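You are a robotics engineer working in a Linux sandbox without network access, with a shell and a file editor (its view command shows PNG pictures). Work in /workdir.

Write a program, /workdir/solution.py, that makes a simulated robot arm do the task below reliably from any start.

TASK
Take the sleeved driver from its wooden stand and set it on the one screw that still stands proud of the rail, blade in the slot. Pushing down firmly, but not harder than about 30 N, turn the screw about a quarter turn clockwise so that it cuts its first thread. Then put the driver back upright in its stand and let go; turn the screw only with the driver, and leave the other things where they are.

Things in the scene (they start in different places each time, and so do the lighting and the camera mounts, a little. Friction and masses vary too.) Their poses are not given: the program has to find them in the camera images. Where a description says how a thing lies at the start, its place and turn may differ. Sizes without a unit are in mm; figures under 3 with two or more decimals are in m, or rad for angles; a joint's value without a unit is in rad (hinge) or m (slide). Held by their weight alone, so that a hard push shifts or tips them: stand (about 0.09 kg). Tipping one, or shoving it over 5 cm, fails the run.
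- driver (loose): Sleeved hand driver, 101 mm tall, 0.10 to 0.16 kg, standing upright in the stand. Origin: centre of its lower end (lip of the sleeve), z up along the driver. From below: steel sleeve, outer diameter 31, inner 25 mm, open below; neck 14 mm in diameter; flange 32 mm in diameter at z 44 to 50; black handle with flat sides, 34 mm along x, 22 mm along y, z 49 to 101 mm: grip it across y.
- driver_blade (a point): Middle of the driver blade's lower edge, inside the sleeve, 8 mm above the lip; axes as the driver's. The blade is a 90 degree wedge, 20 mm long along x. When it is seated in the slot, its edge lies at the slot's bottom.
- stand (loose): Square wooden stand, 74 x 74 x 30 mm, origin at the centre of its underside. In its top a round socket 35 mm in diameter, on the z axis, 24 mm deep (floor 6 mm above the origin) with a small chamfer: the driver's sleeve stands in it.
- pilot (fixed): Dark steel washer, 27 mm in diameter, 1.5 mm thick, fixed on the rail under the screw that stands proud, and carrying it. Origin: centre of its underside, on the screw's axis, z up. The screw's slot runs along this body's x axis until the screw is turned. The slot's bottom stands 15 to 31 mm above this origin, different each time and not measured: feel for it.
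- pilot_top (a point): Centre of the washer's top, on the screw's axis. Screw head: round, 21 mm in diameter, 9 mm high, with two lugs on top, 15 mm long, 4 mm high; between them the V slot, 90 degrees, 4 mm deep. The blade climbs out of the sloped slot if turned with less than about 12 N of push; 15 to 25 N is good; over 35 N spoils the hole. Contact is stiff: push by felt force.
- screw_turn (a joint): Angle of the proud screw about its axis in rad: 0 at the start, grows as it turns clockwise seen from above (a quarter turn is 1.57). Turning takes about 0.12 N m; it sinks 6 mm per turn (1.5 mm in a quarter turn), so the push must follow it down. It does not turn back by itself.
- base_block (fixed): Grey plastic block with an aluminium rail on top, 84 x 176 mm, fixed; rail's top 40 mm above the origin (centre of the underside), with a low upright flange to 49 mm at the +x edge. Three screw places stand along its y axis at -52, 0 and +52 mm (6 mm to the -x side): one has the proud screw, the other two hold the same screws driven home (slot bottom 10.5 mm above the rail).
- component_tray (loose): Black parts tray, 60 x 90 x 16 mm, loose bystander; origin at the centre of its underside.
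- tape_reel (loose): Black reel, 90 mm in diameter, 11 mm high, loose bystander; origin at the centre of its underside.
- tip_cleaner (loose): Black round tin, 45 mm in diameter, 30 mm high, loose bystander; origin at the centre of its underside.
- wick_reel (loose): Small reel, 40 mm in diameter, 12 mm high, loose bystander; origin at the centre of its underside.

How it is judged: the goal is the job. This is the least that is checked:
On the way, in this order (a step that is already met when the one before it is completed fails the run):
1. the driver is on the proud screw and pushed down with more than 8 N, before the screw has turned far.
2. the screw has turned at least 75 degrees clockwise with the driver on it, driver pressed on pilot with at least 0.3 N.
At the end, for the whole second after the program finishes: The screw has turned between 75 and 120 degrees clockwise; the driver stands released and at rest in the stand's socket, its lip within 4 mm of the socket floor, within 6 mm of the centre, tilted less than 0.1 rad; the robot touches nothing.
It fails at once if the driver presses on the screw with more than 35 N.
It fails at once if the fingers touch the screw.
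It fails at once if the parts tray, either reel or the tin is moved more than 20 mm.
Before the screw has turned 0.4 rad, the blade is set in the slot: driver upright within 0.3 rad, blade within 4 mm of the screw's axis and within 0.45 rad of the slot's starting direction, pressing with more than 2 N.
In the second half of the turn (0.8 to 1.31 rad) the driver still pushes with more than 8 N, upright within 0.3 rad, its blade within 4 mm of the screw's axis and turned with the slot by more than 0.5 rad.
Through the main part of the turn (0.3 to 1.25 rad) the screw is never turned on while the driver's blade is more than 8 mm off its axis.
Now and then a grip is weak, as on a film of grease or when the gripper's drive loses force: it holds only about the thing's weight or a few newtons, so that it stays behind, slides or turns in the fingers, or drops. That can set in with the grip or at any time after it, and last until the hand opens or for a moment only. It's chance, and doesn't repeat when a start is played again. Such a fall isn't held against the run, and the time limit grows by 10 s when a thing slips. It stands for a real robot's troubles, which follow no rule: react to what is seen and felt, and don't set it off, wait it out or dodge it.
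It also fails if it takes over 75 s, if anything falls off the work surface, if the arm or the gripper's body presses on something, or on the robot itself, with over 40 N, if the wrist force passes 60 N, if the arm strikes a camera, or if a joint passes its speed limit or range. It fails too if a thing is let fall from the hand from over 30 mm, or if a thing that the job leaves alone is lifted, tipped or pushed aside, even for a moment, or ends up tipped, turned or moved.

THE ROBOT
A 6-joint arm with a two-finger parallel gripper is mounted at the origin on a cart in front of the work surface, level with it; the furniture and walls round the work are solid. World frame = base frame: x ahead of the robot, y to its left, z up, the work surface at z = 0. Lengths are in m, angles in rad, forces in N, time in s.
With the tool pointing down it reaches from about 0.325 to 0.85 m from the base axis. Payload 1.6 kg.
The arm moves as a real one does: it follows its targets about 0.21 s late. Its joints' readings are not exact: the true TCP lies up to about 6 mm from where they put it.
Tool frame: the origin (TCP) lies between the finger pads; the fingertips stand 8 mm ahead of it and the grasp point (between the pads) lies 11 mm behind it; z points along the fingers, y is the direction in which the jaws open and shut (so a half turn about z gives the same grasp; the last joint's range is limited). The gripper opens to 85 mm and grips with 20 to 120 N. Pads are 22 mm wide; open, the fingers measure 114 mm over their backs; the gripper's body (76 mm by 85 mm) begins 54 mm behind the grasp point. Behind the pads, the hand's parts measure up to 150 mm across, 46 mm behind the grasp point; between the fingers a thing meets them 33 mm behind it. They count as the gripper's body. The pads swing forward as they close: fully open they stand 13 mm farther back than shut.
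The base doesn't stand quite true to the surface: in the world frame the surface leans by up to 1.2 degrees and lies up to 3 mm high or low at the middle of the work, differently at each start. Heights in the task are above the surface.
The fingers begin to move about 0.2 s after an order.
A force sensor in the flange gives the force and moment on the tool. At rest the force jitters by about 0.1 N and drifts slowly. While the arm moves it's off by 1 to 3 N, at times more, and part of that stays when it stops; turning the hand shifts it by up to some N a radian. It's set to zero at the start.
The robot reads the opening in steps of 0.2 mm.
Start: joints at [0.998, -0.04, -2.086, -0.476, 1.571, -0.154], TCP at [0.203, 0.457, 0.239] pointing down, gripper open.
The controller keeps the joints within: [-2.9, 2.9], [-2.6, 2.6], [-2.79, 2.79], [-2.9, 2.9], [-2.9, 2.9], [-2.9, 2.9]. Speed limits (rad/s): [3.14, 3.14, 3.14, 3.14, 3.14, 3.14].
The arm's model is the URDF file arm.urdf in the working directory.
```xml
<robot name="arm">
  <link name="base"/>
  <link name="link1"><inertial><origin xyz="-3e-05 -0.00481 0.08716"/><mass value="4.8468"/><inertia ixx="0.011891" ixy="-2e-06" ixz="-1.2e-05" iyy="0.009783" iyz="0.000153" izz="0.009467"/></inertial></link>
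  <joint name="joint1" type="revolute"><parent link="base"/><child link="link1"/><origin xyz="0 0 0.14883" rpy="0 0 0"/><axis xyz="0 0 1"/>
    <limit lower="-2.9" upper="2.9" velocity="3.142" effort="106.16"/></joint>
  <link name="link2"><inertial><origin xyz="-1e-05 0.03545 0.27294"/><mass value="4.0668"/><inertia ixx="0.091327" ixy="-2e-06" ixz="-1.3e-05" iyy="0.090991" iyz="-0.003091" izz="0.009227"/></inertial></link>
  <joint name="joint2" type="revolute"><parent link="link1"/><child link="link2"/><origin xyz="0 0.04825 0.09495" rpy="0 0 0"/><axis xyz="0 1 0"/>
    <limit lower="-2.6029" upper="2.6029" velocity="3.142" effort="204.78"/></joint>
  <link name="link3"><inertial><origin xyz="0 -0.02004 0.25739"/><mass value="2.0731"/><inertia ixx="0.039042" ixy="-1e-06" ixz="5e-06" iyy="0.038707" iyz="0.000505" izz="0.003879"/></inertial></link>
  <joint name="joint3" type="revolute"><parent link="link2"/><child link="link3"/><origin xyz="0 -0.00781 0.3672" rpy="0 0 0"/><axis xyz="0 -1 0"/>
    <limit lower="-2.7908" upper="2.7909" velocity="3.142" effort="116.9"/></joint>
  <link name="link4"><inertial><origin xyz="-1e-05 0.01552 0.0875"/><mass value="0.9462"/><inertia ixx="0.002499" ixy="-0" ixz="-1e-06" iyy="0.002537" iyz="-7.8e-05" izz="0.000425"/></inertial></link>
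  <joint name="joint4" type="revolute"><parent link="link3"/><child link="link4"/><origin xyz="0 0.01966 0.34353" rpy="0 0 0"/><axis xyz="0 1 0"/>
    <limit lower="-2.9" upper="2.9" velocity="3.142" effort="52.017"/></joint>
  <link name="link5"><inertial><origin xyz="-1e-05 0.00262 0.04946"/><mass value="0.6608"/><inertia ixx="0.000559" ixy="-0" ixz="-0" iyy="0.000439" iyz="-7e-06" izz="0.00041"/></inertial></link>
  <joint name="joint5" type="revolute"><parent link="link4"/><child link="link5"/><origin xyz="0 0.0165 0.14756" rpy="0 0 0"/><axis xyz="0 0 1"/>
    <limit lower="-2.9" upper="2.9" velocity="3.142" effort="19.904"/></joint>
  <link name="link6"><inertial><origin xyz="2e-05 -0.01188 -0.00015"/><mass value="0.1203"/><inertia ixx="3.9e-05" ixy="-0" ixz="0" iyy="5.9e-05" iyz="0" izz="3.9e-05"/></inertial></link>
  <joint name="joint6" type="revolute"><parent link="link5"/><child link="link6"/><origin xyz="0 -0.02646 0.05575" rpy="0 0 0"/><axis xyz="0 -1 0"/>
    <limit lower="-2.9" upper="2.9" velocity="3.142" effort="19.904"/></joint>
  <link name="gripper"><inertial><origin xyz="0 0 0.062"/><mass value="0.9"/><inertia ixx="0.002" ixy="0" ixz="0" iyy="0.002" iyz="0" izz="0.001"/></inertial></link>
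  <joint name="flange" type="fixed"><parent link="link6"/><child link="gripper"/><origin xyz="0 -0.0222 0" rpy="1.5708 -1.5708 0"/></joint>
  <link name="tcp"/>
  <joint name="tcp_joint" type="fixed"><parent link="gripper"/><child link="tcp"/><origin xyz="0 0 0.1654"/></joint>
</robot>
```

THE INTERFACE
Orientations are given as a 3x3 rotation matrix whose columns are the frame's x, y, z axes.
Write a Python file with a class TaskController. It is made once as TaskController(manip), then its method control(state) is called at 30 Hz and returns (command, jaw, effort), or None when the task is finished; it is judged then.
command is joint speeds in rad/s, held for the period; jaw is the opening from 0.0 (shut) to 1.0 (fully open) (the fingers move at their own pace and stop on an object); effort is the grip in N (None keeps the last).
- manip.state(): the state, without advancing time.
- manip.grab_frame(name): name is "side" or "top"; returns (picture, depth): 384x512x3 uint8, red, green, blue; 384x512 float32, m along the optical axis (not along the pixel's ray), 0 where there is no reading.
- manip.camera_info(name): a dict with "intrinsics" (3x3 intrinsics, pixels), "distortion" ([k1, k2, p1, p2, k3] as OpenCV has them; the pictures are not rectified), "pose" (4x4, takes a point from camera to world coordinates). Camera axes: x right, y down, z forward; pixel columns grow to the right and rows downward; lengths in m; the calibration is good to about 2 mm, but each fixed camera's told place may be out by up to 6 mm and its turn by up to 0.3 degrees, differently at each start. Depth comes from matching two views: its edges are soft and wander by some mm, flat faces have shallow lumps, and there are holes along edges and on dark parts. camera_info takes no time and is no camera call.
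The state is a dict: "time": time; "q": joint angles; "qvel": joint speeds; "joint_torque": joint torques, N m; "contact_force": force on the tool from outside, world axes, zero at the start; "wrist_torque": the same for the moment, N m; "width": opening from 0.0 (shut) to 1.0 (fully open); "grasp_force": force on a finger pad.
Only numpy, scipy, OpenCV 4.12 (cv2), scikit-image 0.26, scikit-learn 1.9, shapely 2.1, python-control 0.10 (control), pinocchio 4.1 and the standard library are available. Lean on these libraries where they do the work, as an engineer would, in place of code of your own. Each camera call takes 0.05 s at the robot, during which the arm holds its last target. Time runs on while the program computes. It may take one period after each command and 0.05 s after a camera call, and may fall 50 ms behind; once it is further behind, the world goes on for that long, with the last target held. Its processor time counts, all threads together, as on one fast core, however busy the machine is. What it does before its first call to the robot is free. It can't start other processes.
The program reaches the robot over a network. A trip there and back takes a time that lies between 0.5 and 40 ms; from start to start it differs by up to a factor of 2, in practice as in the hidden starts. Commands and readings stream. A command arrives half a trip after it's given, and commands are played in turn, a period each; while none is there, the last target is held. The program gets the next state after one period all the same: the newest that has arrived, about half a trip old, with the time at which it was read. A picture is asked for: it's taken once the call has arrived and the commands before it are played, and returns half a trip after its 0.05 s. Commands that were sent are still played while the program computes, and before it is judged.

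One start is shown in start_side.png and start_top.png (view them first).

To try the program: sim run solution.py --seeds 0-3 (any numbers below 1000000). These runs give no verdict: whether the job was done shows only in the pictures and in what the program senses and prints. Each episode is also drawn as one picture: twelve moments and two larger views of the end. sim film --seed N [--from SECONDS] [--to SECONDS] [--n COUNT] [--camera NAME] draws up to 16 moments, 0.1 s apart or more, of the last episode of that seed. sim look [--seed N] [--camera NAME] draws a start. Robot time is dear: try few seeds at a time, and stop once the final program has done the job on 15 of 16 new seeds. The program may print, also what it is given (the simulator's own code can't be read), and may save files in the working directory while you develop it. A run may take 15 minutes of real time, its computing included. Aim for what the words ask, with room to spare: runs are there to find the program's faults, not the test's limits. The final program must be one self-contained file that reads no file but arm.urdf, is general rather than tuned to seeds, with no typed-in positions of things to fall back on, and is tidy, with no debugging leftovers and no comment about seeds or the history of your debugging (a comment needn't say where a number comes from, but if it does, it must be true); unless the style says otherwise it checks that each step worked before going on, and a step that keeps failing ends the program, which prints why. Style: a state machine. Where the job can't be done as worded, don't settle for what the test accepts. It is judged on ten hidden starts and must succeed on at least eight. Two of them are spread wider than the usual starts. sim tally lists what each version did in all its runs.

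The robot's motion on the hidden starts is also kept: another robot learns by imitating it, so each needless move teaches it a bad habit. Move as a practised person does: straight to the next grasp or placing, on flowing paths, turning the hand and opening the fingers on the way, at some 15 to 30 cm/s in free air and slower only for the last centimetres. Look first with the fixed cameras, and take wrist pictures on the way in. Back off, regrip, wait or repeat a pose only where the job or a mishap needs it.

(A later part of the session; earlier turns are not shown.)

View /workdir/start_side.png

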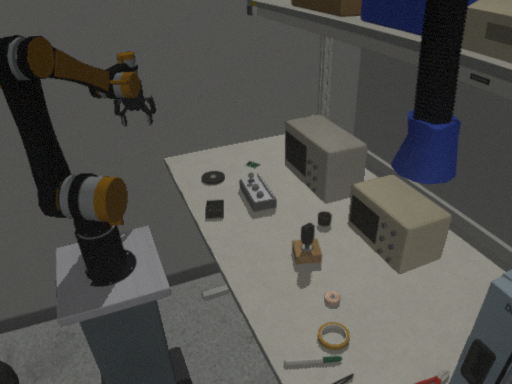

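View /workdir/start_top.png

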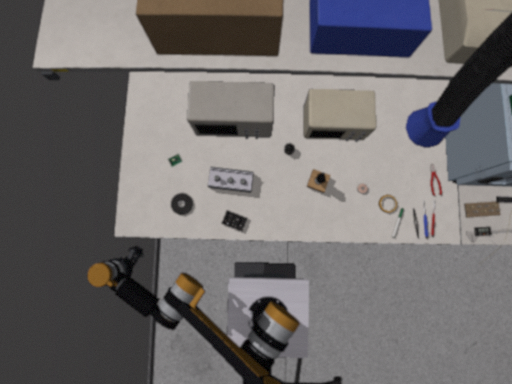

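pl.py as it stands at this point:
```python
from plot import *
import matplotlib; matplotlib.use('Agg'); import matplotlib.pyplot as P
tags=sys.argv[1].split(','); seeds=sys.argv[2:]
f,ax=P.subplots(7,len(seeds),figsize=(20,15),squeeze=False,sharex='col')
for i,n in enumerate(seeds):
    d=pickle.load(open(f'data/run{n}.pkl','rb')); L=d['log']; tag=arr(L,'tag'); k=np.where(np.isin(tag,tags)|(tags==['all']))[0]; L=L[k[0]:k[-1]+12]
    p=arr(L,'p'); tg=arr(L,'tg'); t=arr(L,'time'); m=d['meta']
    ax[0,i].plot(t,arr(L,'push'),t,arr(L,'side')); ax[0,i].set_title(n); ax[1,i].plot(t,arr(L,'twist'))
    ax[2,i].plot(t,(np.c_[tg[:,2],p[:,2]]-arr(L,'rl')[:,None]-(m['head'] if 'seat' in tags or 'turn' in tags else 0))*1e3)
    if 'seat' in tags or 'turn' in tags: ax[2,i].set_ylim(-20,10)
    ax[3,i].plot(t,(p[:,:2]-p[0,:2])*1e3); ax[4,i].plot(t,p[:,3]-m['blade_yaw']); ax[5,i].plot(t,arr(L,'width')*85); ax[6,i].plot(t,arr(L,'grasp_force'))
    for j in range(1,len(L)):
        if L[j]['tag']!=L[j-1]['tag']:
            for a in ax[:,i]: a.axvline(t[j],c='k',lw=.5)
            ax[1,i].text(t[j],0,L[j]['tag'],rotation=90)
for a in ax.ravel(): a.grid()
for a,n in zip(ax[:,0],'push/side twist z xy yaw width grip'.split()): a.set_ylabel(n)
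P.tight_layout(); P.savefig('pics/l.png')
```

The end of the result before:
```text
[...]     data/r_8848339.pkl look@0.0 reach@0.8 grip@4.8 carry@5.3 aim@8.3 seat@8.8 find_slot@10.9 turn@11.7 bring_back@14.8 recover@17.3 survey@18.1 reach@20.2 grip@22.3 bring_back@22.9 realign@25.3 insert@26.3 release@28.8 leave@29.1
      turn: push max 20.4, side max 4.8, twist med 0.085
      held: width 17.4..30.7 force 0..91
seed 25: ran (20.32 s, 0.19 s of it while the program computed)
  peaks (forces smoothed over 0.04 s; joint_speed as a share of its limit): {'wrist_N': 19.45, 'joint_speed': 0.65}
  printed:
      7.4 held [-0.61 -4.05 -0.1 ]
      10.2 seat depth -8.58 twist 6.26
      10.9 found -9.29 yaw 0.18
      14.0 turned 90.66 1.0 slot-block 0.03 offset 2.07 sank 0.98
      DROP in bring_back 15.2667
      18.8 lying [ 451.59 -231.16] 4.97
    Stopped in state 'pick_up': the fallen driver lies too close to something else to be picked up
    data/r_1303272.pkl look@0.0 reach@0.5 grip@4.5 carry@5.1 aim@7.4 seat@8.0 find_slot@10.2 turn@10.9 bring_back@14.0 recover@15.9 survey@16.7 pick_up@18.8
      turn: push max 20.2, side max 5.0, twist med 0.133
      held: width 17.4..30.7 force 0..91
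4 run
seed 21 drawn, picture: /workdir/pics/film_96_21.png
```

View /workdir/pics/film_96_23.png

View /workdir/pics/film_96_25.png

```bash
cd /workdir; python3 pl.py all 23; sim tally | tail -3
```

View /workdir/pics/l.png

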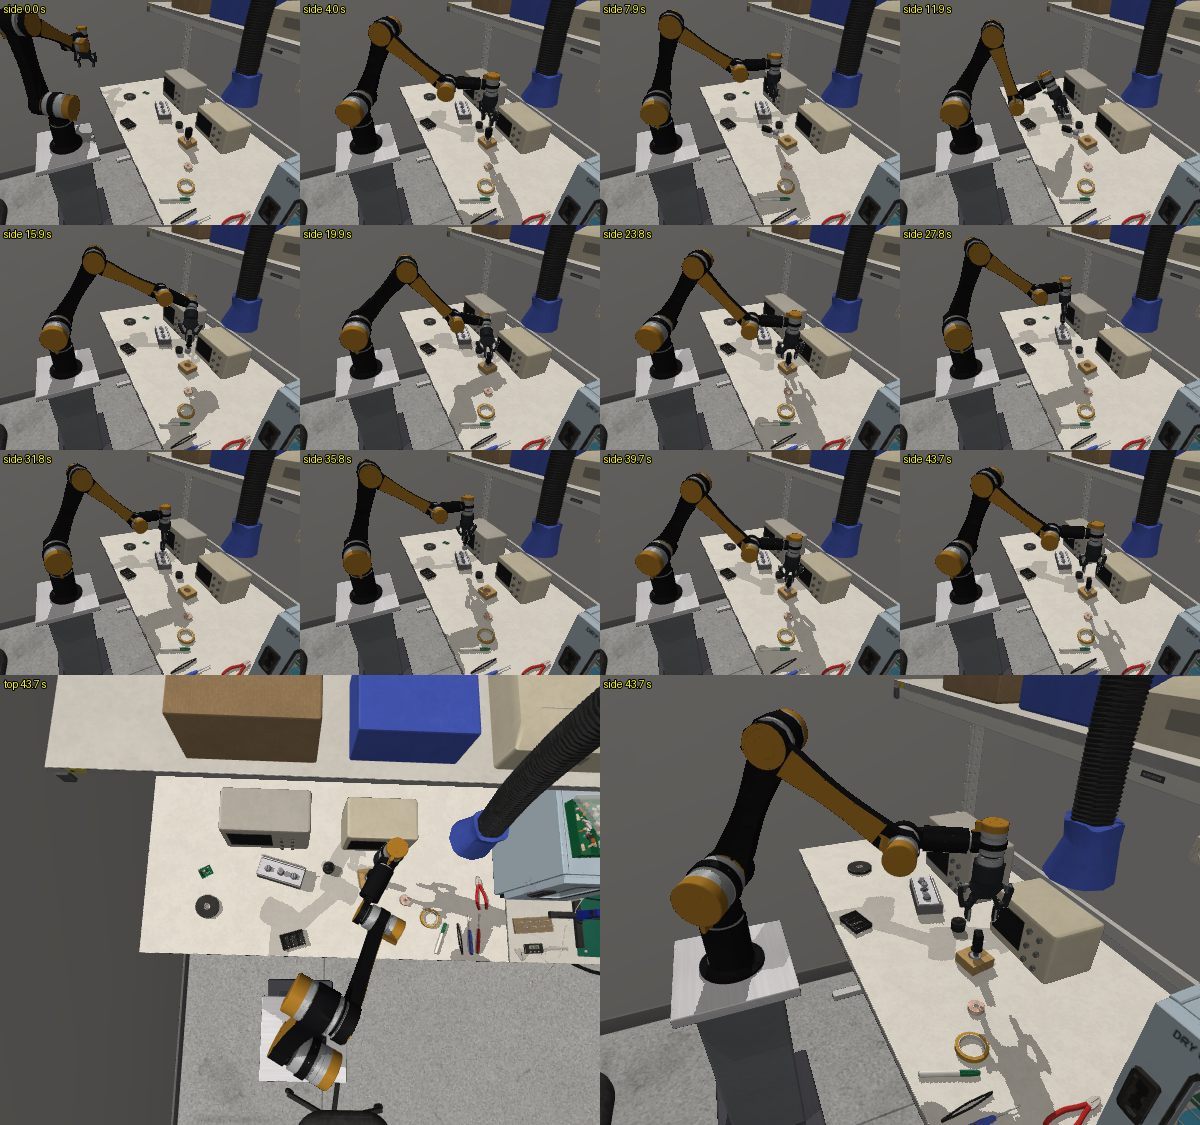

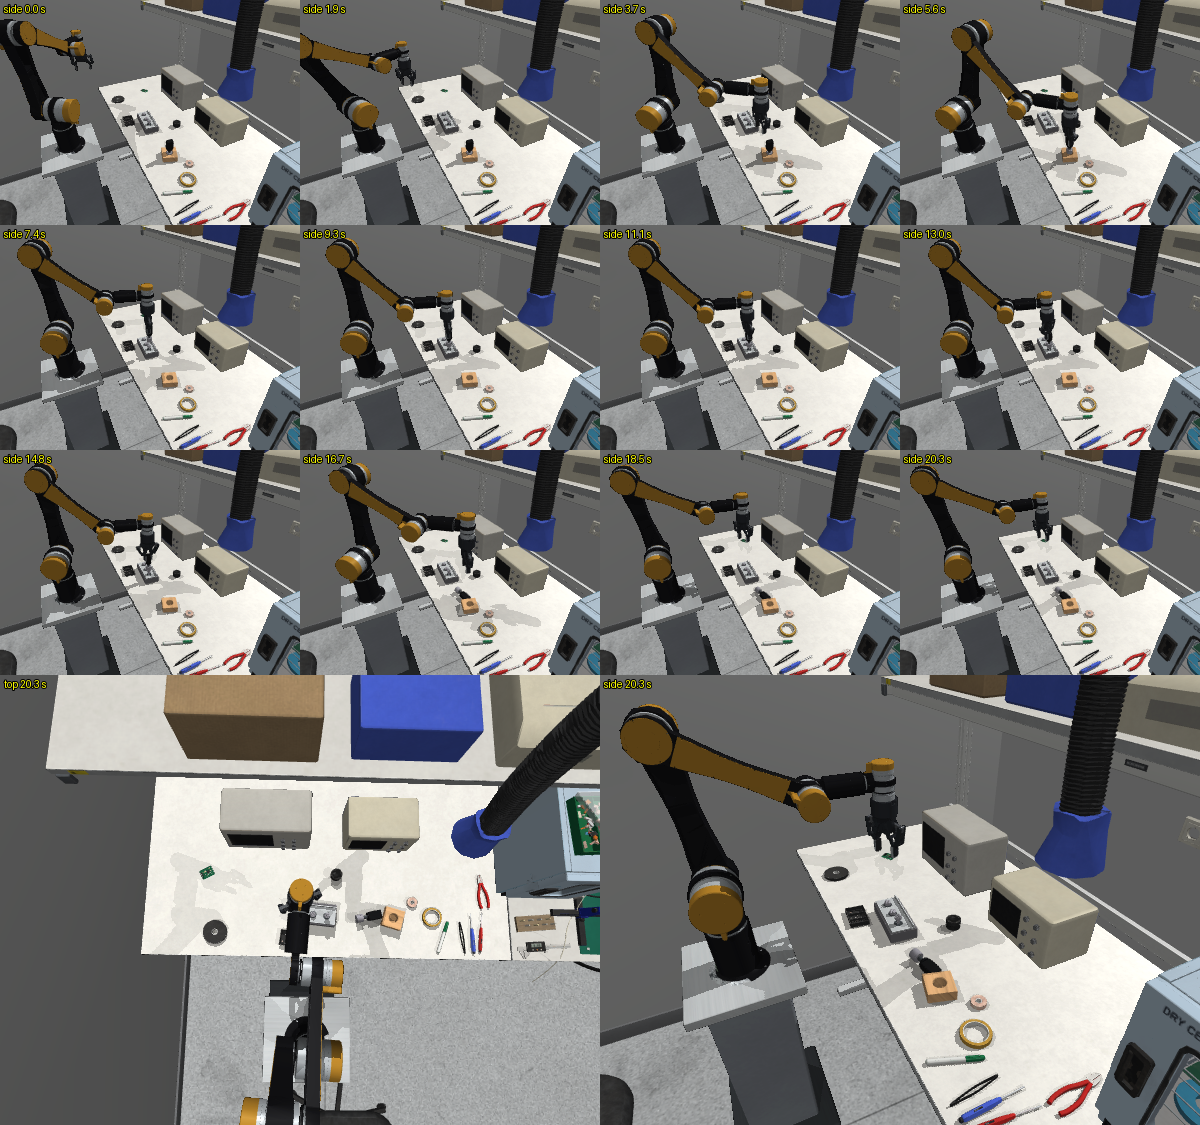

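```text
version 8, cap.py: 40 runs, on seeds 100-139; peak wrist force 0 N, highest fall 0 mm, largest shift of a thing to be left alone 0 mm
version 9, exp.py: 4 runs, on seeds 21,23-25; peak wrist force 26 N, highest fall 84 mm, largest shift of a thing to be left alone 0 mm
The program as it stands hasn't run.
```

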